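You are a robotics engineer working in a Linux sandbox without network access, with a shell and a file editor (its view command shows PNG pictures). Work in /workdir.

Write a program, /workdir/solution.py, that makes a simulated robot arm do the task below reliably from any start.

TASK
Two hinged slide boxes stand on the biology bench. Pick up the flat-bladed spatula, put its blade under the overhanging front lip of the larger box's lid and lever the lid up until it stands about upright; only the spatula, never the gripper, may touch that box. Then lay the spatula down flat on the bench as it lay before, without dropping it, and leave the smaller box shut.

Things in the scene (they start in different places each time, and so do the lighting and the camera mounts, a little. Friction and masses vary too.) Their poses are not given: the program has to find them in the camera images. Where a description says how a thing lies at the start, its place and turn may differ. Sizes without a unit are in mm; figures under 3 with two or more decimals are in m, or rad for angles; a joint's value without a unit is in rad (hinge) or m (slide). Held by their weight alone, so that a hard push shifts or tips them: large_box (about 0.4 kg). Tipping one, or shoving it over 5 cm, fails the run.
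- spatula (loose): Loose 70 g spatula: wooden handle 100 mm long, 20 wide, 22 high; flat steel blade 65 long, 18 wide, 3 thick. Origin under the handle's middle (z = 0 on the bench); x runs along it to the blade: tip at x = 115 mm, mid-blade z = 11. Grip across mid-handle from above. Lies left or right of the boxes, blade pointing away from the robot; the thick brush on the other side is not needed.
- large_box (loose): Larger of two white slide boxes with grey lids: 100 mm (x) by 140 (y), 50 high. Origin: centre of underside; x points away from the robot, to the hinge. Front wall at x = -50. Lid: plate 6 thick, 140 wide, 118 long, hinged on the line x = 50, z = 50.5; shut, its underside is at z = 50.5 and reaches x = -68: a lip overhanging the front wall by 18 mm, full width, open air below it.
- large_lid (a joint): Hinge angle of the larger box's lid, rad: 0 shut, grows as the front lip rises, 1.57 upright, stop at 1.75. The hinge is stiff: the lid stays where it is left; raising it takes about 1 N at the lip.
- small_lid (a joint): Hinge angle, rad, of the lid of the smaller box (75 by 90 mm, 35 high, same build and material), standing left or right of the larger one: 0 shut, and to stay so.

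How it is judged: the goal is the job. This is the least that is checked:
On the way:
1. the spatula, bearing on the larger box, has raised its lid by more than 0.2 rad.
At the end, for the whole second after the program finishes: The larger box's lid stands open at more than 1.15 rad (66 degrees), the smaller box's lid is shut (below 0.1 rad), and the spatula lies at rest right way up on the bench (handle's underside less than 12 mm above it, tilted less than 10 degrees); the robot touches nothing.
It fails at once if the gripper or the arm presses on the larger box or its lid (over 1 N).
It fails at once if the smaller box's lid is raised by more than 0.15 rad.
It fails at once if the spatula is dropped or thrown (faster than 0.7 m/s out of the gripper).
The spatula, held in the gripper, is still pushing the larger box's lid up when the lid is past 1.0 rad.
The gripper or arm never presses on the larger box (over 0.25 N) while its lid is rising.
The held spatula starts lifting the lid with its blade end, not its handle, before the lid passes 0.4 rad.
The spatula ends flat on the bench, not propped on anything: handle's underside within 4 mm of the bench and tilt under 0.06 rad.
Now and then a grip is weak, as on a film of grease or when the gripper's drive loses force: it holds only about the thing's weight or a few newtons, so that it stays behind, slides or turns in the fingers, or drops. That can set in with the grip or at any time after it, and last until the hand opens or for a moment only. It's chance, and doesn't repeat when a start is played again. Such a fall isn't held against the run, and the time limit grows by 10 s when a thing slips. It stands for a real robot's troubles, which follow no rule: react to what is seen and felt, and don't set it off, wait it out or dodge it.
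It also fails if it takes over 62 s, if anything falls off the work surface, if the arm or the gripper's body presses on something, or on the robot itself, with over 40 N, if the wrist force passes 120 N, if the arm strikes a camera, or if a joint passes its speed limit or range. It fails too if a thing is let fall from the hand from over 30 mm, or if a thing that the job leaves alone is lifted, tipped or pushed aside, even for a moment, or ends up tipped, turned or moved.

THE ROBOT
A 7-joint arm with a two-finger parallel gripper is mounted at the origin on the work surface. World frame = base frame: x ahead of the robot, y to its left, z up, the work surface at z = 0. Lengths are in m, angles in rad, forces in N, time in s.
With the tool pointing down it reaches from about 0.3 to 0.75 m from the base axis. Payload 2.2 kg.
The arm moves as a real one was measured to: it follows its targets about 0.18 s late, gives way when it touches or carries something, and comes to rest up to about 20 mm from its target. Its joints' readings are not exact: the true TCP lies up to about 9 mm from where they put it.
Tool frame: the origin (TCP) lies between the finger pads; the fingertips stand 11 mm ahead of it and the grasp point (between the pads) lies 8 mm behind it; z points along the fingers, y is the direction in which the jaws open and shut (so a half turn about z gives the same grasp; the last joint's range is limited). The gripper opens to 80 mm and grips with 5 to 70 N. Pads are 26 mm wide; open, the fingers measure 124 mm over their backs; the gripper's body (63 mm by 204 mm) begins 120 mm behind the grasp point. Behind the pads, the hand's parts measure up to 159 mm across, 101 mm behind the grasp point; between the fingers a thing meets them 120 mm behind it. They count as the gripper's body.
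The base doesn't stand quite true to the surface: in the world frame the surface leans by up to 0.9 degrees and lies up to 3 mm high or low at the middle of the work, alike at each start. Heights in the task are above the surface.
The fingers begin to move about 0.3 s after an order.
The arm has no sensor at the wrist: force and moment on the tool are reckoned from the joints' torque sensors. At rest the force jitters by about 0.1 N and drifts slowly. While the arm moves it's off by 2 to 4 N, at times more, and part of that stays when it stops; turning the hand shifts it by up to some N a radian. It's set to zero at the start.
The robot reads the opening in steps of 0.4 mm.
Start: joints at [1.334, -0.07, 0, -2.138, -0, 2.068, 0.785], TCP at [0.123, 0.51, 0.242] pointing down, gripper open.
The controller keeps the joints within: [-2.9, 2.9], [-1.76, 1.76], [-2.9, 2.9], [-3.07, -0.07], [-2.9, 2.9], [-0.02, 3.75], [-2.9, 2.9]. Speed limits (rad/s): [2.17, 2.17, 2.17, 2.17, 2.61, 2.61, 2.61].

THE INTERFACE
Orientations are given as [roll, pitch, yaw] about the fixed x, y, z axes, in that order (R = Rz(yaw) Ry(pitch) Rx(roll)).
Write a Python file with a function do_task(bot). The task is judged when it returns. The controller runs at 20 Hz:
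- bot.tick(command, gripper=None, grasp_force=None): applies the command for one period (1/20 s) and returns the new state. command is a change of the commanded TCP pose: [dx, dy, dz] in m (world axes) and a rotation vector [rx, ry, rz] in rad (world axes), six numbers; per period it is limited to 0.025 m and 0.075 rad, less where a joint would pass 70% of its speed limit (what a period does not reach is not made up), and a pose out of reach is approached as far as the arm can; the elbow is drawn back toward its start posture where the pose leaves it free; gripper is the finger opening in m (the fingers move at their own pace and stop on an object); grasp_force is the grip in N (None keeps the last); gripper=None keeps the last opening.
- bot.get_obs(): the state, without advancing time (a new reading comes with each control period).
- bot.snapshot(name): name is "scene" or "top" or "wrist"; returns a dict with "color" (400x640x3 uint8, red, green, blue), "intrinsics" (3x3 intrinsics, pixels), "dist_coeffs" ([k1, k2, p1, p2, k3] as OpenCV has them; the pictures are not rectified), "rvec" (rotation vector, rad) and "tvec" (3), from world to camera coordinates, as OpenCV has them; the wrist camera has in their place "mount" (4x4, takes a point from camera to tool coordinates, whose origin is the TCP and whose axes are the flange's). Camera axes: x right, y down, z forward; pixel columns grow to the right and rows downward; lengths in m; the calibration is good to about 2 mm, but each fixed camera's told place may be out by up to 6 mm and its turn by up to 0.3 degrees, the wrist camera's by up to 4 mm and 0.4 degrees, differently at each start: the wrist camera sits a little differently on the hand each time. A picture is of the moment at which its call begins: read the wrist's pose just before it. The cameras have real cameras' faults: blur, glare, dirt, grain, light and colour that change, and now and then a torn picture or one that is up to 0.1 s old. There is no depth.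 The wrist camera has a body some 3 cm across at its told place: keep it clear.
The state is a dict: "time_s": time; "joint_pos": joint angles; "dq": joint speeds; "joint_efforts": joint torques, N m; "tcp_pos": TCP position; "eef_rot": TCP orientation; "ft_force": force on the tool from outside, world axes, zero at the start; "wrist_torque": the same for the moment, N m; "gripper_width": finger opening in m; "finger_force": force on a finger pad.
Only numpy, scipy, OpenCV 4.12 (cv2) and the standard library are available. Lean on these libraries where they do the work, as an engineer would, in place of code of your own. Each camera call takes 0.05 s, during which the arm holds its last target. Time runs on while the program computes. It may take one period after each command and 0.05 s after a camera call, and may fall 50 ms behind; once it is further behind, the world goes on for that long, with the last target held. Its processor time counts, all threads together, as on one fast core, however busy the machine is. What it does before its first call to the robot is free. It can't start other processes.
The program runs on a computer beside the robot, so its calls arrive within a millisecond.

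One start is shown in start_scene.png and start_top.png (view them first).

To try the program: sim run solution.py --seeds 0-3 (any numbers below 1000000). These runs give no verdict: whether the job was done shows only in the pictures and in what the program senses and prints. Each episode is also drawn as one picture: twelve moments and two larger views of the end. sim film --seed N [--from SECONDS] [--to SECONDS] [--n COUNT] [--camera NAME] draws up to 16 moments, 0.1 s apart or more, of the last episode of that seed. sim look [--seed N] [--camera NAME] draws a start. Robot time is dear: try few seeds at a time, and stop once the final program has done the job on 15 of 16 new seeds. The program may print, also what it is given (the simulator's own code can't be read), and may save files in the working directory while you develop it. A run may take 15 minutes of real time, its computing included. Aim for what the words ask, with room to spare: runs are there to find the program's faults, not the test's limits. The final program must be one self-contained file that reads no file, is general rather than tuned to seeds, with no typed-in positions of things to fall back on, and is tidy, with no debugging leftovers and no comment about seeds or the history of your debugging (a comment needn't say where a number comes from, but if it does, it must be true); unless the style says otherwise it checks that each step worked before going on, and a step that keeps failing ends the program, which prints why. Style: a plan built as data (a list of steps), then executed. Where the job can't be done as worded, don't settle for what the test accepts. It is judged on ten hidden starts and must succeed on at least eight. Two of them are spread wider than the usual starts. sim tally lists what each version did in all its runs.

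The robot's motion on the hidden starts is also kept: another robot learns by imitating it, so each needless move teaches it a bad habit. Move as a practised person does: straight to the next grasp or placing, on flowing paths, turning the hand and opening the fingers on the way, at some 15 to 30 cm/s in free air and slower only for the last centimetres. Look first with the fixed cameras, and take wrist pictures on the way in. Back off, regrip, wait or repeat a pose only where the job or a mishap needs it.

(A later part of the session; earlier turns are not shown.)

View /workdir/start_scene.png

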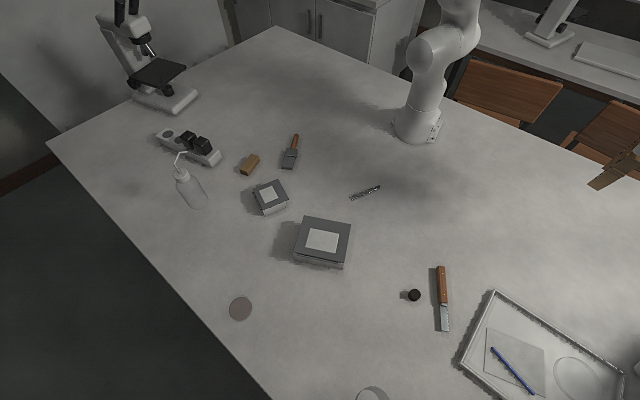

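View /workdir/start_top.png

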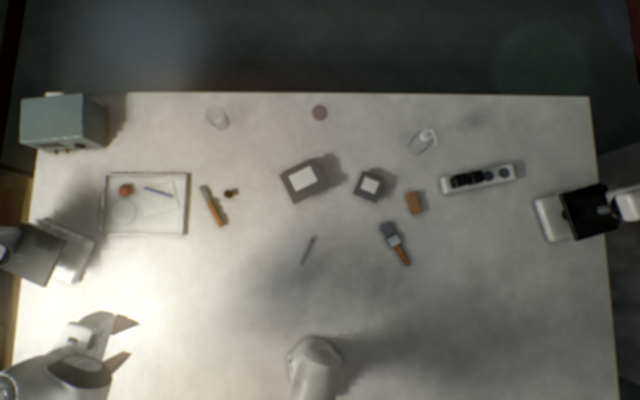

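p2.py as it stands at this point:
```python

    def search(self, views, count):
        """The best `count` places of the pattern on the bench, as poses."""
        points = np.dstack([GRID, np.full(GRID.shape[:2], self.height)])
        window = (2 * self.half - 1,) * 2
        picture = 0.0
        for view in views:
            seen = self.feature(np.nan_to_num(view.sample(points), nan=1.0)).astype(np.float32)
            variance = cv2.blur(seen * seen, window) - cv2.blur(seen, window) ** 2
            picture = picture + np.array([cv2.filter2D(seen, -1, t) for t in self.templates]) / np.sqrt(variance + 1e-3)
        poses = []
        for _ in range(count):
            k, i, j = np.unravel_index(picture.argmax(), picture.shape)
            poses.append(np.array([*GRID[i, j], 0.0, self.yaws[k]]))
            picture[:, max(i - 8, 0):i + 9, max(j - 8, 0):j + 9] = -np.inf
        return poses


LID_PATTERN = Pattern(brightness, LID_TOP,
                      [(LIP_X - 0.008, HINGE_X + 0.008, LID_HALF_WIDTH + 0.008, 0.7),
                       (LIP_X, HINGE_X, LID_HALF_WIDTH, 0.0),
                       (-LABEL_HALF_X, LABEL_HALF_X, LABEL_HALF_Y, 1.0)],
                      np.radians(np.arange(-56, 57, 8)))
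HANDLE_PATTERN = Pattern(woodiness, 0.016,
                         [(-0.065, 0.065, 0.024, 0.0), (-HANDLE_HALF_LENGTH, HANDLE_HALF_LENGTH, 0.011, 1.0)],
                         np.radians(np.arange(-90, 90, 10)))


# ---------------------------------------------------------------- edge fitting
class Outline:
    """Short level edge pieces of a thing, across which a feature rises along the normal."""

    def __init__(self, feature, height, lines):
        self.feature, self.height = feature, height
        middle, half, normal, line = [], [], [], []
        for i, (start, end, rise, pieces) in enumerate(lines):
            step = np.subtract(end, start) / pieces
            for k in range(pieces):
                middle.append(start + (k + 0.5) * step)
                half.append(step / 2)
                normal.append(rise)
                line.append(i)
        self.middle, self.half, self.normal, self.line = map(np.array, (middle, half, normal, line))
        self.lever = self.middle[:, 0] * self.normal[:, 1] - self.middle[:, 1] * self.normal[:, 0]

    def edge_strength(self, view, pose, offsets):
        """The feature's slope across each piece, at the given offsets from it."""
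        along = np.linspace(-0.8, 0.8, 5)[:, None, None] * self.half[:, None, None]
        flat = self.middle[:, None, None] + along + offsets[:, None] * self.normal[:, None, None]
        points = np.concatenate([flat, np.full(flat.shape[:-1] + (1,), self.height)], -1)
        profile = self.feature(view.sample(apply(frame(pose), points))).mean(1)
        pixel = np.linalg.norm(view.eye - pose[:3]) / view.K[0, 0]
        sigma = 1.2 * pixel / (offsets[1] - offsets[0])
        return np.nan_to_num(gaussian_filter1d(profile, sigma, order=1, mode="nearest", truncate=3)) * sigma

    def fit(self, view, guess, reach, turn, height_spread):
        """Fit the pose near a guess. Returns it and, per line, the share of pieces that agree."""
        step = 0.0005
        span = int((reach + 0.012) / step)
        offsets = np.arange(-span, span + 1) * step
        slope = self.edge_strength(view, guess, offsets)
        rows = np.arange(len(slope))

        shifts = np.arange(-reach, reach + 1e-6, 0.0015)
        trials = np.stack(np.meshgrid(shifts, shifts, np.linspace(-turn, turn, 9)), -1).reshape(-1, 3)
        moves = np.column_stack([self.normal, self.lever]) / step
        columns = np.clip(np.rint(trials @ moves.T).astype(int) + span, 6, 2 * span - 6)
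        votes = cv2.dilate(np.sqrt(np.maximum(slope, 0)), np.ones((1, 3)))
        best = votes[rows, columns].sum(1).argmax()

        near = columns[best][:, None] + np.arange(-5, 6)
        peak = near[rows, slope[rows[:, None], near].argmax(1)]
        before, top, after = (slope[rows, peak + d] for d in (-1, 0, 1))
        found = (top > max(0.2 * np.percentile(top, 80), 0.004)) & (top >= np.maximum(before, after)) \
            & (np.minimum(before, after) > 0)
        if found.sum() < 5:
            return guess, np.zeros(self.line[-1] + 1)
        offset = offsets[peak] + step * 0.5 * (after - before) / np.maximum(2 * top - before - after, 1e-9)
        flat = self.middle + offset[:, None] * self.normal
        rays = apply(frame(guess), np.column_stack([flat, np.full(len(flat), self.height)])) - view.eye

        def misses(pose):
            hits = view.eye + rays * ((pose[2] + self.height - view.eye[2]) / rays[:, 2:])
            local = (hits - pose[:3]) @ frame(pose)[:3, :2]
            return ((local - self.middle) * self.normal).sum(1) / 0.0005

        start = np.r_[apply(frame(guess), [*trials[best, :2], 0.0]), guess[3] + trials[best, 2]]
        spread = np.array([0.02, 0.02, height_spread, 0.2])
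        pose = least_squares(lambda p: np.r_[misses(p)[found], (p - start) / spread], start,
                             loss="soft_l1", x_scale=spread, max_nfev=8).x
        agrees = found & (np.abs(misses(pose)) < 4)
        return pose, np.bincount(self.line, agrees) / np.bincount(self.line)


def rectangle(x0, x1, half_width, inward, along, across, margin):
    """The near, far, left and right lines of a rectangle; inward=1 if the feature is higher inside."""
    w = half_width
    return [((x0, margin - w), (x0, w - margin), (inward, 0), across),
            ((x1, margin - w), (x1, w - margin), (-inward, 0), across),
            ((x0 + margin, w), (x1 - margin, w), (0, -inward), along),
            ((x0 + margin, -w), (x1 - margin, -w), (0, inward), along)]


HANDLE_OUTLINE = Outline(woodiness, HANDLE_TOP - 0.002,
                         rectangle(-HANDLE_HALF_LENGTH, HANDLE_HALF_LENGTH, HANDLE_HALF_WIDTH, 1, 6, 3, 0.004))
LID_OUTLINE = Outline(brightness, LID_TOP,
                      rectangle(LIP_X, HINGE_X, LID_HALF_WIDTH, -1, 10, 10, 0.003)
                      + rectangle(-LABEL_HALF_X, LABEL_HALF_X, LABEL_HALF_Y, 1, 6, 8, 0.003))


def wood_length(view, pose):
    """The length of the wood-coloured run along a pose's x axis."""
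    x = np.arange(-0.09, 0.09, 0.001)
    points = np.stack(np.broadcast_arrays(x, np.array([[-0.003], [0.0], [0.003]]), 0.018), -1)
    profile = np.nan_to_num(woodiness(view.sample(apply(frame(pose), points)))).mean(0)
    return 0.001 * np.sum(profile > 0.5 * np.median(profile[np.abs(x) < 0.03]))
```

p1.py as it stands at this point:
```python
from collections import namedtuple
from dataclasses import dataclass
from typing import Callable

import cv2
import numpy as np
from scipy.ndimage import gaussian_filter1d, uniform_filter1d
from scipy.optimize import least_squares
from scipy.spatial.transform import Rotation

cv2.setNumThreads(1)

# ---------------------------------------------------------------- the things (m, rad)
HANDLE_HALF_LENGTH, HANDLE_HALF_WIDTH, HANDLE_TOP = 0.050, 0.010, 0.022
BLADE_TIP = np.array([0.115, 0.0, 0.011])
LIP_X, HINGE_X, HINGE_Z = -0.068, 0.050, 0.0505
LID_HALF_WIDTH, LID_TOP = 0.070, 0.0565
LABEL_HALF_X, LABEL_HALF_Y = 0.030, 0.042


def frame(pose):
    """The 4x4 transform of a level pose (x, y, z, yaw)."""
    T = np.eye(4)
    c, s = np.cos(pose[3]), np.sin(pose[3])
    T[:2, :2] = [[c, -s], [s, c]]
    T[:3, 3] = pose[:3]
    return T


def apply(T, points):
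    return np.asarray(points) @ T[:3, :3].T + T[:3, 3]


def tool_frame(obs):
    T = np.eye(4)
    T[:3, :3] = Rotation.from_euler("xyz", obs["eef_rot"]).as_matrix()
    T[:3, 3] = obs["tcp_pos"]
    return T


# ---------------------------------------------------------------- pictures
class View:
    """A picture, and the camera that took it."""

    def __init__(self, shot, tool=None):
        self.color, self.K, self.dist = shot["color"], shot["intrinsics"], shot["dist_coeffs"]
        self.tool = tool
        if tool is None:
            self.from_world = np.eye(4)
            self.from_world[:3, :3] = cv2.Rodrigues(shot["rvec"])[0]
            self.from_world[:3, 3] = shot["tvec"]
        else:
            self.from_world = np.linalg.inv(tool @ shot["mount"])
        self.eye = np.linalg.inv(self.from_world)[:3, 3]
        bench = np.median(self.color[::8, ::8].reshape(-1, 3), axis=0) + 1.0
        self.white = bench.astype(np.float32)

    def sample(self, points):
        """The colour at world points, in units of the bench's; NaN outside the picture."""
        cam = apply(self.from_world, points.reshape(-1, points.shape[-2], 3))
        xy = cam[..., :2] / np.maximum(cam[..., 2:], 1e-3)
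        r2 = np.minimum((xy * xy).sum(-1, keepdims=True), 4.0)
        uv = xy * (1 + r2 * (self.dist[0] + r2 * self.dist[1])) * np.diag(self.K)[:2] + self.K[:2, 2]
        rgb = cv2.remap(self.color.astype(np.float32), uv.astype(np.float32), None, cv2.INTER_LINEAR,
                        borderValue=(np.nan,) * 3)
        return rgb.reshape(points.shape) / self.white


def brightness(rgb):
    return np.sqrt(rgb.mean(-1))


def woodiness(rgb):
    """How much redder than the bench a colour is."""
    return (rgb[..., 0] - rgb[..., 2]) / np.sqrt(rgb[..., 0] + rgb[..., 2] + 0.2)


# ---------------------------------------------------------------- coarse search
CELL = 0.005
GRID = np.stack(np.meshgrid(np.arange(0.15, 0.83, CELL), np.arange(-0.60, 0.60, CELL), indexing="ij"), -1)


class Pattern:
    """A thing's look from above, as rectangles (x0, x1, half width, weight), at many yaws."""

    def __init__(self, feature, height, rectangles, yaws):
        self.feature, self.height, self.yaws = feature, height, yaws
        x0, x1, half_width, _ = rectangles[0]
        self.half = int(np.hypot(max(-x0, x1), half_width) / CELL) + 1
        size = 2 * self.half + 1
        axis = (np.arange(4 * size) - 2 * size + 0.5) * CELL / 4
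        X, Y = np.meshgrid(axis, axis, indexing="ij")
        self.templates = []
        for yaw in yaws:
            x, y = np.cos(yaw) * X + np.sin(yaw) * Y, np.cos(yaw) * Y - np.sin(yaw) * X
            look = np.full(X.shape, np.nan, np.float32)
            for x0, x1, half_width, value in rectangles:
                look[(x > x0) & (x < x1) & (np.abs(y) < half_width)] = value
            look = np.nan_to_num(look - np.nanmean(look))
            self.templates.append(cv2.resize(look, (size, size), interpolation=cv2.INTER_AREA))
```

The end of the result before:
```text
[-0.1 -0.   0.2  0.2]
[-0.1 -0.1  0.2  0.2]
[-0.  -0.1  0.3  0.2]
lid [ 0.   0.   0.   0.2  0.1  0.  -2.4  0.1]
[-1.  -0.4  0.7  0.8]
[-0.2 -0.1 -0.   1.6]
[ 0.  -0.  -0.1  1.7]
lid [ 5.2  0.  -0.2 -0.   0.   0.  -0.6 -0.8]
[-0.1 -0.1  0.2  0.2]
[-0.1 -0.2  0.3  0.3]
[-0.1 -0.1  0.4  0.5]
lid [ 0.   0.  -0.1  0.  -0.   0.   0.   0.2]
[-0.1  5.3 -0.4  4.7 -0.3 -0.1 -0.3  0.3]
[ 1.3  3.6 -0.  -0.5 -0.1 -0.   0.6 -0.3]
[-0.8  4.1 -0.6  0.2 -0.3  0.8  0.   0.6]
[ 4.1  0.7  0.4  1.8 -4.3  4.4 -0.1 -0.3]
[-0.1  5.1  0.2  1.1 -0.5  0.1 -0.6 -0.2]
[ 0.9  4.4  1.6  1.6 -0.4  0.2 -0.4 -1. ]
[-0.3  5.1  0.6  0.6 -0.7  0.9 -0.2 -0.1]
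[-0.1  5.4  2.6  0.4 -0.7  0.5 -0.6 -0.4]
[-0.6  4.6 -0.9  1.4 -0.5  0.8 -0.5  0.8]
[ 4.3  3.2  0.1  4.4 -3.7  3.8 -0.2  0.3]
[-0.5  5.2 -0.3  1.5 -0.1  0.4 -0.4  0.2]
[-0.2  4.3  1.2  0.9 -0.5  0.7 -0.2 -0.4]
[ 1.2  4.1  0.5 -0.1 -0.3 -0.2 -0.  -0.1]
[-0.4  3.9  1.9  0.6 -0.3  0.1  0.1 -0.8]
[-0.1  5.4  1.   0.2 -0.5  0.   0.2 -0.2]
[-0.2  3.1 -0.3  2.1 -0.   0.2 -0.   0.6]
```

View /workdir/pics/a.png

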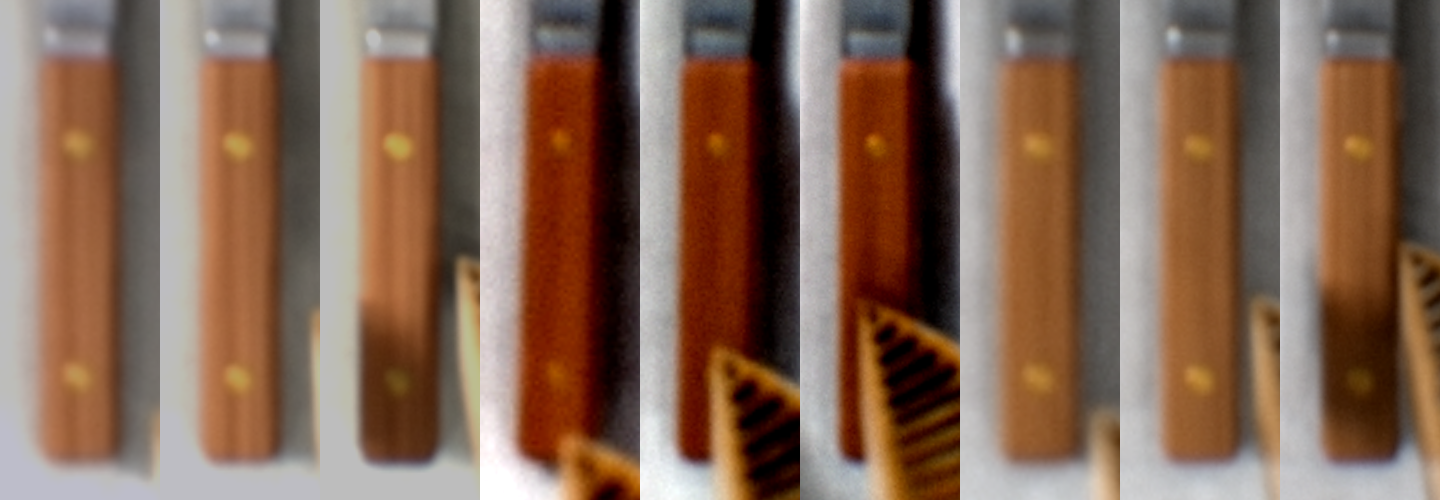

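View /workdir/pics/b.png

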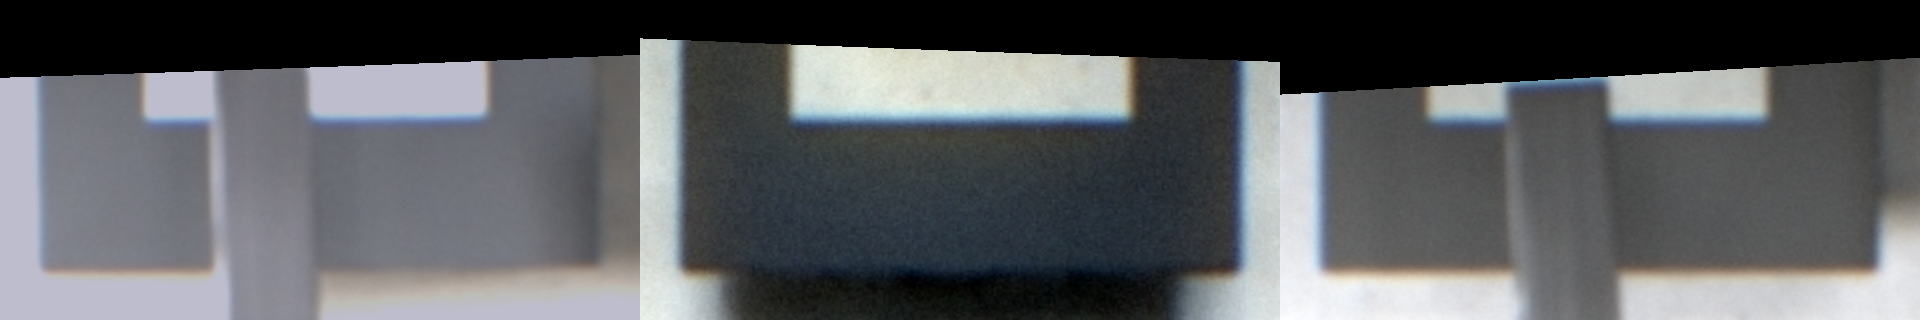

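```bash
cd /workdir; python3 - <<'E'
s=open('p2.py').read()
s=s.replace('''def wood_length(view, pose):''','''@@''').split('@@')[0]
s+='''def wood_extent(view, pose, axis):
    """How far the wood's colour runs along a pose's x (axis=0) or y (axis=1)."""
    run = np.arange(-0.075, 0.075, 0.001) * (1.0, 0.4)[axis]
    points = np.full((3, len(run), 3), 0.018)
    points[..., axis], points[..., 1 - axis] = run, [[-0.003], [0.0], [0.003]]
    profile = np.nan_to_num(woodiness(view.sample(apply(frame(pose), points)))).mean(0)
    return (run[1] - run[0]) * np.sum(profile > 0.5 * np.median(profile[60:90]))


def locate_box(views):
    guess, = LID_PATTERN.search(views, 1)
    fits = [LID_OUTLINE.fit(view, guess, 0.015, 0.1, 1e-4) for view in views]
    weights = np.array([agreement.mean() for _, agreement in fits])
    if weights.max() < 0.3:
        raise Mishap("the larger box is not to be seen")
    return np.average([pose for pose, _ in fits], axis=0, weights=weights)


def locate_spatula(views, heading):
    """The wooden thing whose size is the handle's; its blade points roughly along `heading`."""
    candidates = []
    for guess in HANDLE_PATTERN.search(views, 4):
        poses = [HANDLE_OUTLINE.fit(view, guess, 0.015, 0.12, 1e-4)[0] for view in views]
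        length, width = (np.array([wood_extent(v, p, axis) for v, p in zip(views, poses)]) for axis in (0, 1))
        misfit = np.mean(np.abs(length - 2 * HANDLE_HALF_LENGTH)) + max(width.min() - 0.026, 0.0) * 2
        candidates.append((misfit, np.mean(poses, axis=0)))
    misfit, pose = min(candidates, key=lambda candidate: candidate[0])
    if misfit > 0.015:
        raise Mishap("the spatula is not to be seen")
    pose[3] += np.pi * np.round((heading - pose[3]) / np.pi)
    return pose


def handle_ends(view, in_tool):
    """Where the held handle's rear and front ends appear, along its expected x axis (NaN: nowhere)."""
    x = np.arange(-0.085, 0.085, 0.0005)
    points = np.stack(np.broadcast_arrays(x, np.linspace(-0.003, 0.004, 8)[:, None], HANDLE_OUTLINE.height), -1)
    profile = woodiness(view.sample(apply(view.tool @ in_tool, points))).mean(0)
    slope = np.nan_to_num(gaussian_filter1d(profile, 2.0, order=1)) * 2.0
    ends = []
    for side in (-1, 1):
        rise = -side * slope * (np.abs(x - side * HANDLE_HALF_LENGTH) < 0.025)
        k = rise.argmax()
        weight = np.maximum(rise - 0.6 * rise[k], 0) * (np.abs(x - x[k]) < 0.003)
        ends.append(weight @ x / weight.sum() if rise[k] > 0.012 else np.nan)
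    return np.array(ends)
'''
open('p2.py','w').write(s)
E
cat > p3.py <<'E'


# ---------------------------------------------------------------- the arm
PERIOD = 0.05
FAST, STEADY, SLOW = 0.28, 0.15, 0.06      # m/s
TURN_RATE = 0.9                            # rad/s
NEAREST_REACH = 0.37
POINTING_DOWN = Rotation.from_euler("x", np.pi)

# A level tool pose (x, y, z, yaw), the speed on the way to it, and the length over which its corner is rounded.
Via = namedtuple("Via", "pose speed blend", defaults=(0.0,))


class Mishap(Exception):
    """A step did not work."""


def make_path(start, vias):
    """One pose per period along the vias, with rounded corners and gentle changes of speed."""
    corners = [start] + [via.pose for via in vias]
    poses, speeds = [start], []
    for i, via in enumerate(vias, 1):
        if not via.blend:
            poses.append(via.pose)
            speeds.append(via.speed)
            continue
        legs = [corners[j] - via.pose for j in (i - 1, i + 1)]
        shares = [min(via.blend / (np.linalg.norm(leg[:3]) + 1e-9), limit) for leg, limit in zip(legs, (0.5, 0.5))]
        for s in np.linspace(0, 1, 9):
            poses.append(via.pose + (1 - s) ** 2 * shares[0] * legs[0] + s ** 2 * shares[1] * legs[1])
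            speeds.append(via.speed + s * (vias[i].speed - via.speed))
    steps = np.diff(poses, axis=0)
    durations = np.maximum(np.linalg.norm(steps[:, :3], axis=1) / speeds, np.abs(steps[:, 3]) / TURN_RATE)
    times = np.r_[0.0, np.cumsum(durations + 1e-6)]
    ticks = np.arange(-3 * PERIOD, times[-1] + 5 * PERIOD, PERIOD)
    path = np.column_stack([np.interp(ticks, times, column) for column in np.transpose(poses)])
    return uniform_filter1d(uniform_filter1d(path, 5, axis=0, mode="nearest"), 5, axis=0, mode="nearest")


def round_the_base(start, goal):
    """A via that keeps the line from start to goal away from the robot's base, if one is needed."""
    line = goal - start
    share = -start[:2] @ line[:2] / max(line[:2] @ line[:2], 1e-9)
    nearest = start + share * line
    radius = np.linalg.norm(nearest[:2])
    if not 0.2 < share < 0.8 or radius > NEAREST_REACH - 0.02:
        return []
    nearest[:2] *= (NEAREST_REACH + 0.3 * (NEAREST_REACH - radius)) / radius
    return [Via(nearest, FAST, 0.2)]


class Arm:
    """Leads the tool along paths, pointing down, and makes up for the arm's sag and friction."""

    def __init__(self, bot):
        self.bot = bot
        self.obs = bot.get_obs()
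        self.command = self.measured()
        self.target = self.command[:4].copy()
        self.sent = deque([self.command] * 7, maxlen=7)
        self.sag = np.zeros(6)
        self.opening = self.force = None

    def measured(self):
        """The tool's x, y, z, yaw and its lean about the world's x and y."""
        turn = Rotation.from_euler("xyz", self.obs["eef_rot"]) * POINTING_DOWN.inv()
        return np.r_[self.obs["tcp_pos"], turn.as_euler("zxy")]

    def error(self):
        error = self.target - self.measured()[:4]
        error[3] = (error[3] + np.pi) % (2 * np.pi) - np.pi
        return error

    def tick(self, target=None, adapt=True):
        if target is not None:
            self.target = target
        change = np.r_[self.target, 0.0, 0.0] + self.sag - self.command
        change[:3] *= min(1.0, 0.024 / (np.linalg.norm(change[:3]) + 1e-9))
        change[3:] *= min(1.0, 0.07 / (np.linalg.norm(change[3:]) + 1e-9))
        before, self.command = self.command, self.command + change
        turn = Rotation.from_euler("zxy", self.command[3:]) * Rotation.from_euler("zxy", before[3:]).inv()
        self.obs = self.bot.tick(np.r_[change[:3], turn.as_rotvec()], self.opening, self.force)
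        self.sent.append(self.command)
        if adapt:
            behind = np.mean(list(self.sent)[:5], axis=0) - self.measured()
            behind[3] = (behind[3] + np.pi) % (2 * np.pi) - np.pi
            limit = np.repeat([0.03, 0.08], 3)
            self.sag = np.clip(self.sag + 0.2 * (behind - self.sag), -limit, limit)

    def look(self, camera):
        tool = tool_frame(self.bot.get_obs()) if camera == "wrist" else None
        view = View(self.bot.snapshot(camera), tool)
        self.sent.append(self.command)
        return view

    def follow(self, vias, watch=None, shift=None):
        """Follow the vias. watch() is called every few periods; shift() says how far the goal has since moved."""
        moved = np.zeros(4)
        for i, pose in enumerate(make_path(self.target, vias)):
            if shift:
                moved += np.clip(0.35 * (shift() - moved), -np.r_[0.003, 0.003, 0.003, 0.02], [0.003, 0.003, 0.003, 0.02])
            self.tick(pose + moved)
            if watch and i % 3 == 2:
                watch()

    def settle(self, target, tolerance, timeout=1.2):
        """Hold the target until the tool is within the tolerance of it; says whether it got there."""
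        for _ in range(int(timeout / PERIOD)):
            self.tick(target)
            if np.all(np.abs(self.error()[:3]) < tolerance):
                return True
        return False


# ---------------------------------------------------------------- the job
GRIP_X, GRIP_Z = 0.010, 0.017       # the TCP in the spatula's frame
OPENING, GRIP_FORCE = 0.042, 40.0
BLADE_Z = 0.039                     # mid-blade height on the way under the lip
LID_GOAL = 1.53


class Job:
    def __init__(self, bot):
        self.arm = Arm(bot)

    def survey(self):
        views = [self.arm.look("scene"), self.arm.look("top")]
        self.box = locate_box(views)
        self.spatula = locate_spatula(views, 0.0)
        print('survey',self.box,self.spatula)

    def grip_pose(self, back=0.0, up=0.0):
        return np.r_[apply(frame(self.spatula), [GRIP_X - back, 0.0, GRIP_Z + up]), self.spatula[3]]

    def reach(self):
        arm, planned, sightings = self.arm, self.grip_pose(), []

        def watch():
            offset = arm.obs["tcp_pos"] - self.grip_pose()[:3]
            if np.linalg.norm(offset[:2]) < 0.09 and offset[2] > 0.02:
                view = arm.look("wrist")
                pose, agreement = HANDLE_OUTLINE.fit(view, self.spatula, 0.021, 0.12, 0.01)
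                pose, agreement = HANDLE_OUTLINE.fit(view, pose, 0.003, 0.02, 0.01)
                print(' sp',(offset*1e3).round(),(pose*1e3).round(1),agreement.round(1))
                if agreement.min() > 0.6:
                    sightings.append(pose)
                    self.spatula = np.median(sightings[-3:], axis=0)

        arm.opening, arm.force = OPENING, GRIP_FORCE
        above = self.grip_pose(up=0.15)
        arm.follow(round_the_base(arm.target, above)
                   + [Via(above, FAST, 0.07), Via(self.grip_pose(up=0.025), STEADY), Via(planned, SLOW)],
                   watch, lambda: self.grip_pose() - planned)
        print('arrive',arm.obs['time_s'],arm.error()*1e3)
        if not arm.settle(self.grip_pose(), 0.003):
            raise Mishap("the fingers did not get round the handle")

    def grip(self):
        arm = self.arm
        arm.opening = 0.0
        for _ in range(30):
            arm.tick()
            if arm.obs["finger_force"] > 0.7 * GRIP_FORCE:
                break
        print('grip',arm.obs['time_s'],arm.error()*1e3,arm.measured()[4:],arm.obs['gripper_width'],arm.obs['finger_force'])
        view = arm.look("wrist")
        self.home = arm.measured()[:4]
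        self.in_tool = np.linalg.inv(view.tool) @ frame(self.spatula)
        lying = self.in_tool
        pitch = np.arcsin(lying[2, 0])
        self.in_tool = np.eye(4)
        self.in_tool[:3, :3] = (POINTING_DOWN * Rotation.from_euler("y", pitch)).as_matrix()
        self.in_tool[:3, 3] = lying[:3, 3] * [1, 0, 1]
        self.ends = handle_ends(view, self.in_tool)
        print('ends',self.ends*1e3,lying[:3,3]*1e3,pitch)

    def check_hold(self):
        view = self.arm.look("wrist")
        o=self.arm.obs
        print(' hold %.2f'%o['time_s'],((handle_ends(view, self.in_tool)-self.ends)*1e3).round(1),round(o['gripper_width']*1e3,1),round(o['finger_force'],1),o['tcp_pos'].round(3),o['ft_force'].round(1))
        return view

    def tip_pose(self, x, z):
        """The tool pose that puts the blade's tip at (x, 0, z) of the box, pointing at the hinge."""
        tip = POINTING_DOWN.apply(apply(self.in_tool, BLADE_TIP))
        return np.r_[apply(frame(self.box), np.array([x, 0.0, z]) - tip), self.box[3]]

    def carry(self):
        arm, planned, sightings = self.arm, self.tip_pose(LIP_X - 0.012, BLADE_Z), []

        def watch():
            view = self.check_hold()
            offset = arm.obs["tcp_pos"] - planned[:3]
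            if np.linalg.norm(offset[:2]) < 0.12 and offset[2] > 0.03:
                pose, agreement = LID_OUTLINE.fit(view, self.box, 0.021, 0.08, 0.01)
                pose, agreement = LID_OUTLINE.fit(view, pose, 0.003, 0.02, 0.01)
                print('   box',(offset*1e3).round(),(pose*1e3).round(1),agreement.round(1))
                if agreement[4] > 0.45 and agreement[2:4].min() > 0.15:
                    sightings.append(pose)
                    self.box = np.median(sightings[-3:], axis=0)

        lifted, over = self.grip_pose(0.015, 0.11), self.tip_pose(LIP_X + 0.02, 0.155)
        arm.follow([Via(self.grip_pose(0.003, 0.02), 0.1), Via(lifted, 0.2, 0.04)] + round_the_base(lifted, over)
                   + [Via(over, FAST, 0.03), Via(self.tip_pose(LIP_X - 0.013, 0.08), 0.12, 0.02), Via(planned, 0.1)],
                   watch, lambda: self.tip_pose(LIP_X - 0.012, BLADE_Z) - planned)
        print('front',arm.obs['time_s'],arm.error()*1e3,arm.measured()[4:])
        arm.settle(self.tip_pose(LIP_X - 0.012, BLADE_Z), 0.003)

    def lever(self):
        arm = self.arm
        def watch():
            view=self.check_hold()
            tip=apply(np.linalg.inv(frame(self.box))@view.tool@self.in_tool,BLADE_TIP)
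            print('     tip',(tip*1e3).round(1), 'r %.1f a %.2f'%(1e3*np.hypot(tip[0]-HINGE_X,tip[2]-HINGE_Z),np.arctan2(tip[2]-HINGE_Z,HINGE_X-tip[0])), (LID_OUTLINE.fit(view,self.box,.006,.02,.01)[0]-self.box)*1e3 if tip[2]<.046 else '')
        vias = [Via(self.tip_pose(LIP_X + 0.012, BLADE_Z), SLOW), Via(self.tip_pose(LIP_X + 0.012, HINGE_Z), SLOW)]
        for angle in np.linspace(0.15, LID_GOAL, 12):
            radius = np.interp(angle, [0.0, 0.4, LID_GOAL], [0.106, 0.102, 0.098])
            vias.append(Via(self.tip_pose(HINGE_X - radius * np.cos(angle), HINGE_Z + radius * np.sin(angle)), 0.09))
        arm.follow(vias, watch)
        arm.settle(arm.target, 0.004); watch()
        arm.look('scene');arm.look('top')

    def lay_down(self):
        arm = self.arm
        back = self.tip_pose(HINGE_X - 0.08, 0.14)
        above = self.home + self.grip_pose(0.015, 0.11) - self.grip_pose()
        near = self.home + self.grip_pose(0.003, 0.02) - self.grip_pose()
        arm.follow([Via(back, 0.2, 0.04)] + round_the_base(back, above)
                   + [Via(above, FAST, 0.05), Via(near, STEADY), Via(self.home, 0.05)], self.check_hold)
        arm.settle(self.home, 0.002, 0.5)
        print('down',arm.obs['time_s'],arm.error()*1e3,arm.measured()[4:],arm.obs['ft_force'])

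    def let_go(self):
        arm = self.arm
        arm.opening = OPENING
        for _ in range(30):
            arm.tick(adapt=False)
            if arm.obs["gripper_width"] > 0.032:
                break
        arm.follow([Via(arm.target + [0, 0, 0.08, 0], STEADY)])
        print('end',HANDLE_OUTLINE.fit(arm.look('wrist'),self.spatula,.02,.1,.01),self.spatula)
        arm.look('scene');arm.look('top')


def do_task(bot):
    job = Job(bot)
    for s in [job.survey, job.reach, job.grip, job.carry, job.lever, job.lay_down, job.let_go]:
        s()
E
sed -i 's/from collections import namedtuple/from collections import deque, namedtuple/' p1.py
cat > rec.py <<'E'


import pickle as _pk, traceback as _tb
_inner = do_task
class _Rec:
    def __init__(s, bot): s.b=bot; s.log=[]; s.pics=[]
    def tick(s, c, gripper=None, grasp_force=None):
        o=s.b.tick(c,gripper=gripper,grasp_force=grasp_force); s.log.append((np.array(c),gripper,o)); return o
    def get_obs(s): return s.b.get_obs()
    def snapshot(s,n):
        o=s.b.get_obs(); p=s.b.snapshot(n); s.pics.append((n,o,p)); return p
def do_task(bot):
    np.set_printoptions(precision=3,suppress=True,linewidth=200)
    r=_Rec(bot)
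    try: _inner(r)
    except Exception: print(_tb.format_exc())
    finally:
        k=int(abs(r.pics[0][2]['tvec'][0])*1e6); print('rec',k)
        _pk.dump((r.log,r.pics),open('data/r%d.pkl'%k,'wb'))
E
cat p1.py p2.py p3.py rec.py > dev.py; sim run dev.py --seeds 0-1
```

```text
seed 0: ran (20.94 s, 0.19 s of it while the program computed)
  peaks (forces smoothed over 0.04 s; joint_speed as a share of its limit): {'wrist_N': 4.34, 'joint_speed': 0.35}
  printed:
    survey [0.671 0.18  0.    0.253] [ 0.398 -0.185  0.     0.509]
     sp [-17.  81. 156.] [ 401.8 -198.7    6.7  715.2] [0.7 1.  0.3 0.3]
     sp [ -8.  37. 144.] [ 397.5 -193.2    5.3  480.9] [0.  1.  0.7 0.7]
     sp [ -3.  17. 123.] [ 397.4 -193.8   -1.   485.1] [1.  1.  1.  0.7]
     sp [  1.  16. 101.] [ 397.5 -193.2   -0.4  485.4] [1. 1. 1. 1.]
     sp [ 1.  4. 78.] [ 397.6 -194.8   -3.7  483.7] [1. 1. 1. 1.]
     sp [ 2. -0. 58.] [ 398.5 -192.5    2.3  487. ] [1. 1. 1. 1.]
     sp [ 3. -2. 37.] [ 398.9 -192.4   -0.8  488.8] [1. 1. 1. 1.]
     sp [ 2. -3. 21.] [ 399.3 -192.2    3.9  490.9] [1. 1. 1. 1.]
    arrive 4.9917 [-1.253  1.578 -1.726 -0.397]
    grip 5.6417 [-1.31  -0.432  1.417  2.646] [ 0.005 -0.001] 0.017952 39.984946846961975
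    ends [-50.719  50.565] [-11.419  -0.141  15.54 ] 0.003784482277039227
     hold 5.84 [-0.  0.] 18.0 40.0 [ 0.409 -0.187  0.018] [ 2.3 -2.7  3.6]
     hold 6.04 [0. 0.] 18.0 40.0 [ 0.409 -0.188  0.018] [ 3.1 -2.7 -0.6]
     hold 6.24 [0.1 0. ] 18.0 40.0 [ 0.41  -0.192  0.022] [ 3.5 -2.4 -3. ]
     hold 6.44 [0.2 0. ] 18.0 40.0 [ 0.408 -0.194  0.041] [ 3.6 -2.3 -2.6]
     hold 6.64 [0. 0.] 18.0 40.0 [ 0.405 -0.192  0.073] [ 3.2 -2.2 -1.7]
     hold 6.84 [-0.  0.] 18.0 40.0 [ 0.404 -0.184  0.107] [ 2.7 -3.4 -2.3]
     hold 7.04 [-0.2  0. ] 18.0 40.0 [ 0.409 -0.16   0.129] [ 2.7 -4.4 -0.7]
     hold 7.24 [-0.2  0.1] 18.0 40.0 [ 0.419 -0.126  0.136] [ 4.4 -3.4 -1.8]
     hold 7.44 [-0.2  0.1] 18.0 40.0 [ 0.429 -0.087  0.136] [ 3.6 -4.2 -2.3]
     hold 7.64 [-0.2  0.1] 18.0 40.0 [ 0.441 -0.051  0.144] [ 3.6 -3.2 -1.6]
     hold 7.84 [-0.2  0.1] 18.0 40.0 [ 0.457 -0.014  0.15 ] [ 3.4 -4.  -0.3]
     hold 8.04 [-0.3  0.1] 18.0 40.0 [0.475 0.024 0.152] [ 4.2 -3.3 -0.9]
       box [ -18. -110.  108.] [670.7 180.1   0.  253.1] [0. 0. 0. 0. 0. 0. 0. 0.]
     hold 8.24 [-0.2  0.1] 18.0 40.0 [0.492 0.064 0.153] [ 2.8 -4.9 -0.8]
       box [ -1. -70. 109.] [673.8 159.6   7.1 195.8] [0.5 0.  0.  0.1 0.  0.  0.  0. ]
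     hold 8.44 [-0.1  0.1] 18.0 40.0 [0.507 0.102 0.153] [ 3.6 -3.9 -0.5]
       box [ 14. -32. 109.] [672.9 172.    9.1 220.7] [0.8 0.  0.2 0.  0.  0.  0.  0. ]
     hold 8.64 [0.  0.1] 18.0 40.0 [0.512 0.129 0.145] [ 4.  -3.5 -0. ]
       box [ 19.  -6. 101.] [673.2 175.6   0.6 233.9] [0.6 0.  0.3 0.  0.  0.  0.  0. ]
     hold 8.84 [0.1 0.1] 18.0 40.0 [0.509 0.136 0.131] [ 3.9 -3.2 -0.3]
       box [16.  2. 87.] [671.6 170.2   6.8 189.2] [0.7 0.  0.2 0.1 0.  0.  0.  0. ]
     hold 9.04 [0.1 0.1] 18.0 40.0 [0.508 0.138 0.115] [ 3.6 -4.4 -0.5]
       box [15.  4. 71.] [673.1 175.3   1.4 239.7] [0.9 0.  0.2 0.  0.  0.  0.  0. ]
     hold 9.24 [0.1 0.1] 18.0 40.0 [0.502 0.137 0.098] [ 3.9 -3.5  0.2]
       box [ 9.  3. 54.] [669.6 165.1  17.2 179.2] [0.8 0.  0.1 0.  0.  0.  0.  0. ]
     hold 9.44 [0.1 0.1] 18.0 40.0 [0.495 0.136 0.083] [ 3.3 -3.3 -0.6]
       box [ 2.  2. 39.] [669.  157.   23.4 163.8] [1. 0. 0. 0. 0. 0. 0. 0.]
     hold 9.64 [0.1 0.1] 18.0 40.0 [0.493 0.134 0.068] [ 3.8 -4.5 -0.1]
     hold 9.84 [0.1 0.1] 18.0 40.0 [0.492 0.134 0.054] [ 4.3 -4.   0.4]
     hold 10.04 [0.1 0.1] 18.0 40.0 [0.492 0.134 0.046] [ 3.1 -4.2 -0.2]
    front 10.0417 [ 0.465  0.213 -1.766  1.222] [0.001 0.003]
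     hold 10.29 [0.1 0.1] 18.0 40.0 [0.493 0.134 0.044] [ 4.  -3.9  0.3]
         tip [-80.2  -0.   39.1] r 130.7 a -0.09 [-3.042 -6.983  0.617 -3.031]
     hold 10.49 [0.1 0.1] 18.0 40.0 [0.493 0.134 0.044] [ 3.8 -3.6  0.1]
         tip [-79.7  -0.1  39.3] r 130.2 a -0.09 [-2.489 -6.844  0.162 -7.075]
     hold 10.69 [0.1 0.1] 18.0 40.0 [0.494 0.134 0.045] [ 3.4 -3.6 -0. ]
         tip [-78.8  -0.3  39.7] r 129.3 a -0.08 [-5.    -7.49   3.139 -0.389]
     hold 10.89 [0.1 0.1] 18.0 40.0 [0.502 0.136 0.046] [ 2.7 -3.6 -0.1]
         tip [-70.6  -0.2  41.7] r 120.9 a -0.07 [  0.636  -5.925   6.23  -43.004]
     hold 11.09 [0.1 0.1] 18.0 40.0 [0.513 0.139 0.046] [ 3.  -4.  -1.7]
         tip [-59.2  -0.1  43.2] r 109.4 a -0.07 [  0.318  -8.427   3.493 -73.97 ]
     hold 11.29 [0.2 0.1] 18.0 40.0 [0.518 0.14  0.05 ] [ 2.  -4.3 -2.6]
         tip [-54.   -0.4  46.6] r 104.0 a -0.04 
     hold 11.49 [0.  0.1] 18.0 40.0 [0.521 0.141 0.057] [ 2.5 -3.6 -3.9]
         tip [-50.7  -0.7  51.9] r 100.7 a 0.01 
     hold 11.69 [-0.   0.1] 18.0 40.0 [0.524 0.141 0.067] [ 3.4 -3.9 -2.9]
         tip [-48.3  -1.1  61.5] r 99.0 a 0.11 
     hold 11.89 [-0.1  0.1] 18.0 40.0 [0.528 0.141 0.084] [ 4.6 -3.8 -3.3]
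         tip [-44.1  -1.8  78.4] r 98.2 a 0.29 
     hold 12.09 [-0.   0.1] 18.0 40.0 [0.533 0.142 0.1  ] [ 3.6 -3.7 -2.6]
         tip [-38.7  -2.3  94.9] r 99.2 a 0.46 
     hold 12.29 [-0.1  0.1] 18.0 40.0 [0.539 0.144 0.112] [ 2.4 -3.1 -2.6]
         tip [-32.7  -2.5 107.1] r 100.2 a 0.60 
     hold 12.49 [-0.   0.1] 18.0 40.0 [0.546 0.146 0.123] [ 4.1 -3.7 -2.4]
         tip [-25.6  -2.4 118.3] r 101.6 a 0.73 
     hold 12.69 [-0.   0.1] 18.0 40.0 [0.553 0.149 0.135] [ 2.9 -3.7 -2.5]
         tip [-17.8  -2.2 130.8] r 105.1 a 0.87 
     hold 12.89 [-0.1  0.1] 18.0 40.0 [0.563 0.152 0.145] [ 2.8 -4.6 -1.4]
         tip [ -7.8  -1.8 140.4] r 106.9 a 1.00 
     hold 13.09 [0. 0.] 18.0 40.0 [0.575 0.155 0.149] [ 2.8 -4.  -1. ]
         tip [  5.2  -1.6 144.5] r 104.2 a 1.13 
     hold 13.29 [0.1 0. ] 18.0 40.0 [0.589 0.159 0.151] [ 2.  -5.4 -1.5]
         tip [ 19.4  -1.1 145.9] r 100.2 a 1.26 
     hold 13.49 [0.1 0. ] 18.0 40.0 [0.603 0.162 0.152] [ 1.1 -3.4 -1. ]
         tip [ 33.2  -0.7 147. ] r 97.9 a 1.40 
     hold 13.69 [ 0.1 -0. ] 18.0 40.0 [0.612 0.165 0.152] [ 2.9 -4.4 -0.9]
         tip [ 43.4  -0.5 147.4] r 97.1 a 1.50 
     hold 13.84 [0.1 0. ] 18.0 40.0 [0.616 0.166 0.152] [ 3.1 -4.3 -1.1]
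         tip [ 46.9  -0.3 147.2] r 96.7 a 1.54 
     hold 14.14 [0.1 0. ] 18.0 40.0 [0.616 0.166 0.152] [ 2.6 -3.6 -1.1]
     hold 14.34 [ 0.1 -0. ] 18.0 40.0 [0.616 0.166 0.152] [ 2.9 -3.7 -0.6]
     hold 14.54 [ 0.1 -0. ] 18.0 40.0 [0.606 0.164 0.148] [ 4.7 -3.3 -1.2]
     hold 14.74 [0.2 0.1] 18.0 40.0 [0.58  0.154 0.145] [ 5.1 -2.8 -1.4]
     hold 14.94 [0.1 0.1] 18.0 40.0 [0.55  0.133 0.145] [ 4.6 -1.8 -1.4]
     hold 15.14 [0.1 0.1] 18.0 40.0 [0.524 0.096 0.145] [ 2.9 -2.5 -1. ]
     hold 15.34 [-0.   0.1] 18.0 40.0 [0.503 0.055 0.142] [ 4.  -2.7 -1.9]
     hold 15.54 [-0.   0.1] 18.0 40.0 [0.486 0.018 0.139] [ 4.  -3.3 -1.4]
     hold 15.74 [-0.   0.1] 18.0 40.0 [ 0.469 -0.017  0.137] [ 4.4 -1.9 -0.8]
     hold 15.94 [-0.   0.1] 18.0 40.0 [ 0.453 -0.053  0.135] [ 4.6 -0.9 -1.1]
     hold 16.14 [0.  0.1] 18.0 40.0 [ 0.437 -0.091  0.134] [ 3.7 -2.1 -1. ]
     hold 16.34 [-0.  0.] 18.0 40.0 [ 0.421 -0.13   0.131] [ 3.1 -2.5  0.3]
     hold 16.54 [-0.1 -0. ] 18.0 40.0 [ 0.407 -0.161  0.125] [ 4.4 -1.8 -0.4]
     hold 16.74 [-0.1  0. ] 18.0 40.0 [ 0.399 -0.178  0.112] [ 2.8 -1.8  0. ]
     hold 16.94 [-0.2  0.1] 18.0 40.0 [ 0.398 -0.185  0.088] [ 3.5 -3.2 -0.8]
     hold 17.14 [-0.1  0.1] 18.0 40.0 [ 0.399 -0.186  0.061] [ 3.2 -2.1 -0. ]
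     hold 17.34 [-0.1  0. ] 18.0 40.0 [ 0.399 -0.185  0.04 ] [ 3.2 -3.1 -1.2]
     hold 17.54 [0. 0.] 18.0 40.0 [ 0.403 -0.186  0.03 ] [ 2.4 -3.7 -1.6]
     hold 17.74 [-0.  0.] 18.0 40.0 [ 0.406 -0.187  0.025] [ 1.5 -2.3 -1.2]
     hold 17.94 [-0.  0.] 18.0 40.0 [ 0.408 -0.187  0.02 ] [ 2.9 -2.1 -0.8]
    down 18.0417 [ 0.678  0.198 -1.26  -1.247] [-0.002  0.003] [ 3.623 -2.08  -0.147]
    end (array([ 0.399, -0.194,  0.   ,  0.491]), array([1., 1., 1., 1.])) [ 0.399 -0.192  0.002  0.489]
    rec 363701
seed 1: ran (20.01 s, 0.26 s of it while the program computed)
  peaks (forces smoothed over 0.04 s; joint_speed as a share of its limit): {'wrist_N': 2.64, 'joint_speed': 0.31}
  printed:
    survey [ 0.655 -0.026 -0.     0.277] [ 0.523 -0.279 -0.    -0.211]
     sp [-33.  79. 157.] [ 524.1 -286.5   13.7 -240.4] [1.  1.  1.  0.8]
     sp [-16.  42. 131.] [ 524.1 -286.9   13.1 -221.4] [0.7 1.  1.  1. ]
     sp [ -5.  16. 118.] [ 523.9 -287.2    5.3 -214.7] [1.  1.  1.  0.5]
     sp [ -2.   6. 100.] [ 523.3 -287.1    2.3 -215. ] [1.  1.  1.  0.8]
     sp [-1.  4. 81.] [ 523.5 -287.7    4.1 -238.3] [1. 1. 1. 0.]
     sp [ 2.  1. 61.] [ 524.3 -288.     1.  -226.6] [1.  0.  1.  0.5]
     sp [ 4. -1. 40.] [ 524.1 -287.6    5.1 -227. ] [1. 1. 1. 1.]
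     sp [ 4. -1. 30.] [ 524.3 -287.3    5.4 -228.8] [1. 1. 1. 1.]
    arrive 5.4333 [-1.366 -0.273 -3.562 -3.599]
    grip 6.0833 [ -1.956  -0.033   0.871 -14.735] [ 0.008 -0.006] 0.017952 39.934828877449036
    ends [-68.811  50.061] [-11.974   0.45   16.074] 0.004189596155663305
     hold 6.28 [-0. -0.] 18.0 39.9 [ 0.536 -0.29   0.021] [-6.4  2.1  2.6]
     hold 6.48 [ 0.2 -0. ] 18.0 39.9 [ 0.536 -0.29   0.021] [-5.8  1.7  0. ]
     hold 6.68 [0.2 0. ] 18.0 39.9 [ 0.536 -0.292  0.026] [-5.4  2.  -1.5]
     hold 6.88 [0. 0.] 18.0 39.9 [ 0.536 -0.293  0.045] [-4.4  1.7 -2.4]
     hold 7.08 [-0.1 -0. ] 18.0 39.9 [ 0.531 -0.29   0.078] [-5.   0.3 -1.8]
     hold 7.28 [-0.   0.1] 18.0 39.9 [ 0.526 -0.28   0.11 ] [-5.4 -0.2 -0.9]
     hold 7.48 [0.1 0. ] 18.0 39.9 [ 0.521 -0.256  0.132] [-5.3  0.1 -0. ]
     hold 7.68 [0.2 0. ] 18.0 39.9 [ 0.519 -0.216  0.14 ] [-4.  -0.6 -0.1]
     hold 7.88 [0.1 0.1] 18.0 39.9 [ 0.516 -0.171  0.144] [-3.8 -0.9 -1.1]
       box [ 37. -96.  99.] [659.1 -30.2   4.8 297.9] [0.3 0.  0.4 0.2 1.  0.  0.7 0.2]
     hold 8.08 [0.1 0.2] 18.0 39.9 [ 0.514 -0.131  0.15 ] [-4.2  0.5 -0.4]
       box [ 35. -55. 105.] [659.4 -29.4   2.4 287.3] [0.2 0.  0.6 0.1 1.  0.  0.3 0. ]
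     hold 8.28 [-0.3  0.2] 18.0 39.9 [ 0.512 -0.101  0.155] [-4.  -0.7  0.6]
       box [ 33. -26. 111.] [658.8 -30.9   4.  282.9] [0.2 0.  0.5 0.4 1.  0.  0.3 0.2]
     hold 8.48 [0.  0.4] 18.0 39.9 [ 0.502 -0.084  0.149] [-3.   0.5  1. ]
       box [ 23.  -9. 105.] [658.6 -31.8   4.  278. ] [0.1 0.  0.3 0.3 1.  0.  0.  0. ]
     hold 8.68 [-0.   0.2] 18.0 39.9 [ 0.493 -0.081  0.134] [-3.1  0.   0.2]
       box [14. -6. 89.] [646.1 -34.2   3.8 308.5] [0.9 0.  0.4 0.3 0.2 0.  0.  0. ]
     hold 8.88 [-0.4  0.3] 18.0 39.9 [ 0.486 -0.08   0.119] [-3.7  0.1  1. ]
       box [ 7. -5. 74.] [649.2 -34.8   4.  273.1] [0.9 0.  0.2 0.2 0.  0.  0.  0. ]
     hold 9.08 [-0.4  0.3] 18.0 39.9 [ 0.482 -0.08   0.103] [-2.5 -0.7  0.2]
       box [ 2. -4. 59.] [656.1 -33.5   4.1 257. ] [0.9 0.  0.1 0.1 0.  0.  0.  0. ]
     hold 9.28 [-0.1  0.3] 18.0 39.9 [ 0.481 -0.08   0.086] [-4.   1.2  0. ]
       box [ 1. -4. 42.] [652.1 -51.1  25.4 226.5] [0.9 0.  0.  0.  0.  0.  0.  0. ]
     hold 9.48 [11.9  0.3] 18.0 39.9 [ 0.481 -0.081  0.069] [-2.8 -0.5 -0.1]
     hold 9.68 [11.9  0.3] 18.0 39.9 [ 0.482 -0.081  0.056] [-2.8  0.4  0.5]
    front 9.8333 [ 1.429 -0.56  -1.486 -0.251] [-0.     0.003]
     hold 10.03 [11.8  0.2] 18.0 39.9 [ 0.482 -0.082  0.049] [-4.5  0.1  0. ]
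         tip [-81.    0.7  39. ] r 131.5 a -0.09 [-4.315 -7.518  5.243  9.3  ]
     hold 10.23 [11.7  0.2] 18.0 39.9 [ 0.482 -0.082  0.049] [-4.3 -0.1  0.1]
         tip [-80.6   0.5  39.4] r 131.1 a -0.09 [-3.907 -7.433  4.05  35.415]
     hold 10.43 [11.7  0.2] 18.0 39.9 [ 0.484 -0.082  0.05 ] [-4.6  0.2  0.1]
         tip [-79.2  -0.2  40.1] r 129.6 a -0.08 [-5.884 -7.95   5.617 -3.778]
     hold 10.63 [11.8  0.2] 18.0 39.9 [ 0.492 -0.082  0.05 ] [-4.2  0.1 -1. ]
         tip [-71.1  -2.7  41.7] r 121.4 a -0.07 [ -5.444  -7.814   4.428 -11.47 ]
     hold 10.83 [11.9  0.2] 18.0 39.9 [ 0.503 -0.08   0.051] [-3.2  0.2 -0.6]
         tip [-60.2  -2.8  42.7] r 110.5 a -0.07 [ -7.109  -2.367   1.142 -12.676]
     hold 11.03 [11.7  0.3] 18.0 39.9 [ 0.508 -0.078  0.054] [-3.2  0.6 -1.4]
         tip [-54.7  -1.6  46.1] r 104.7 a -0.04 
     hold 11.23 [11.8  0.3] 18.0 39.9 [ 0.511 -0.077  0.06 ] [-4.1 -0.9 -2.9]
         tip [-51.9  -1.6  50.8] r 101.9 a 0.00 
     hold 11.43 [11.6  0.3] 18.0 39.9 [ 0.514 -0.077  0.072] [-3.8 -0.7 -2.9]
         tip [-49.2  -1.5  61.7] r 99.8 a 0.11 
     hold 11.63 [11.8  0.4] 18.0 39.9 [ 0.518 -0.075  0.089] [-3.9 -0.4 -2.8]
         tip [-44.9  -1.2  79.1] r 99.1 a 0.29 
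     hold 11.83 [11.9  0.4] 18.0 39.9 [ 0.523 -0.072  0.105] [-4.4 -1.3 -1.9]
         tip [-39.2  -0.4  95.3] r 99.8 a 0.46 
     hold 12.03 [11.8  0.4] 18.0 39.9 [ 0.528 -0.069  0.117] [-3.9 -1.3 -2.1]
         tip [-32.9   0.2 107.1] r 100.4 a 0.60 
     hold 12.23 [12.   0.3] 18.0 39.9 [ 0.536 -0.067  0.127] [-4.9  0.4 -1.8]
         tip [-25.3   0.4 117.7] r 100.9 a 0.73 
     hold 12.43 [12.   0.3] 18.0 39.9 [ 0.543 -0.064  0.139] [-5.2 -0.9 -0.7]
         tip [-16.8   1.1 129.5] r 103.4 a 0.87 
     hold 12.63 [12.1  0.3] 18.0 39.9 [ 0.553 -0.06   0.149] [-5.3  0.7 -0.2]
         tip [ -7.1   1.8 140.3] r 106.4 a 1.00 
     hold 12.83 [12.   0.3] 18.0 39.9 [ 0.565 -0.057  0.155] [-4.6 -0.5 -0.8]
         tip [  5.3   1.7 145.5] r 105.0 a 1.13 
     hold 13.03 [11.8  0.3] 18.0 39.9 [ 0.578 -0.053  0.156] [-4.9 -1.1  0. ]
         tip [ 19.4   1.2 146.9] r 101.1 a 1.26 
     hold 13.23 [-0.5  0.4] 18.0 39.9 [ 0.592 -0.05   0.157] [-5.2 -0.1 -0.2]
         tip [ 33.4   0.8 147.3] r 98.2 a 1.40 
     hold 13.43 [-0.7  0.3] 18.0 39.9 [ 0.602 -0.047  0.157] [-4.1  0.   0.3]
         tip [ 43.5   0.5 147.4] r 97.2 a 1.50 
     hold 13.58 [-0.4  0.4] 18.0 39.9 [ 0.605 -0.046  0.157] [-4.2  0.1 -0. ]
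         tip [ 46.8   0.3 147.3] r 96.9 a 1.54 
     hold 13.88 [-0.3  0.3] 18.0 39.9 [ 0.605 -0.046  0.157] [-4.1  0.3 -0.7]
     hold 14.08 [-0.5  0.3] 18.0 39.9 [ 0.605 -0.046  0.157] [-3.6  0.5 -0.4]
     hold 14.28 [-0.6  0.3] 18.0 39.9 [ 0.596 -0.049  0.153] [-2.8  1.  -0.6]
     hold 14.48 [-0.3  0.3] 18.0 39.9 [ 0.57  -0.063  0.149] [-3.3  1.3 -1.3]
     hold 14.68 [-0.7  0.3] 18.0 39.9 [ 0.544 -0.09   0.149] [-3.2  1.9 -0.4]
     hold 14.88 [12.1  0.3] 18.0 39.9 [ 0.528 -0.129  0.148] [-4.5  2.  -0.5]
     hold 15.08 [12.2  0.2] 18.0 39.9 [ 0.519 -0.17   0.146] [-3.8  0.6 -0.2]
     hold 15.28 [12.4  0.1] 18.0 39.9 [ 0.511 -0.208  0.142] [-5.4  2.5 -0.8]
     hold 15.48 [0.1 0.1] 18.0 39.9 [ 0.512 -0.243  0.133] [-5.   1.1  0.4]
     hold 15.68 [0.1 0.1] 18.0 39.9 [ 0.518 -0.269  0.116] [-5.4  1.8 -0.1]
     hold 15.88 [-0.   0.1] 18.0 39.9 [ 0.524 -0.281  0.092] [-5.6  1.2  0.2]
     hold 16.08 [-0.2  0.1] 18.0 39.9 [ 0.529 -0.285  0.068] [-5.1  0.4  0.5]
     hold 16.28 [0.1 0. ] 18.0 39.9 [ 0.532 -0.287  0.05 ] [-5.1  2.1 -0.1]
     hold 16.48 [-0.1  0.1] 18.0 39.9 [ 0.533 -0.288  0.038] [-5.3  0.9 -0.4]
     hold 16.68 [0.  0.1] 18.0 39.9 [ 0.535 -0.289  0.03 ] [-5.9  1.4  1. ]
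     hold 16.88 [0.2 0.1] 18.0 39.9 [ 0.536 -0.289  0.025] [-5.5  1.3  0.3]
    down 17.0333 [-0.478 -0.421 -1.907  0.314] [0.001 0.   ] [-5.548  0.892  0.519]
    end (array([ 0.525, -0.284,  0.007, -0.209]), array([1.   , 1.   , 1.   , 0.833])) [ 0.524 -0.287  0.005 -0.227]
    rec 337331
seed 0 drawn, picture: /workdir/pics/film_23_0.png
seed 1 drawn, picture: /workdir/pics/film_23_1.png
2 run
```

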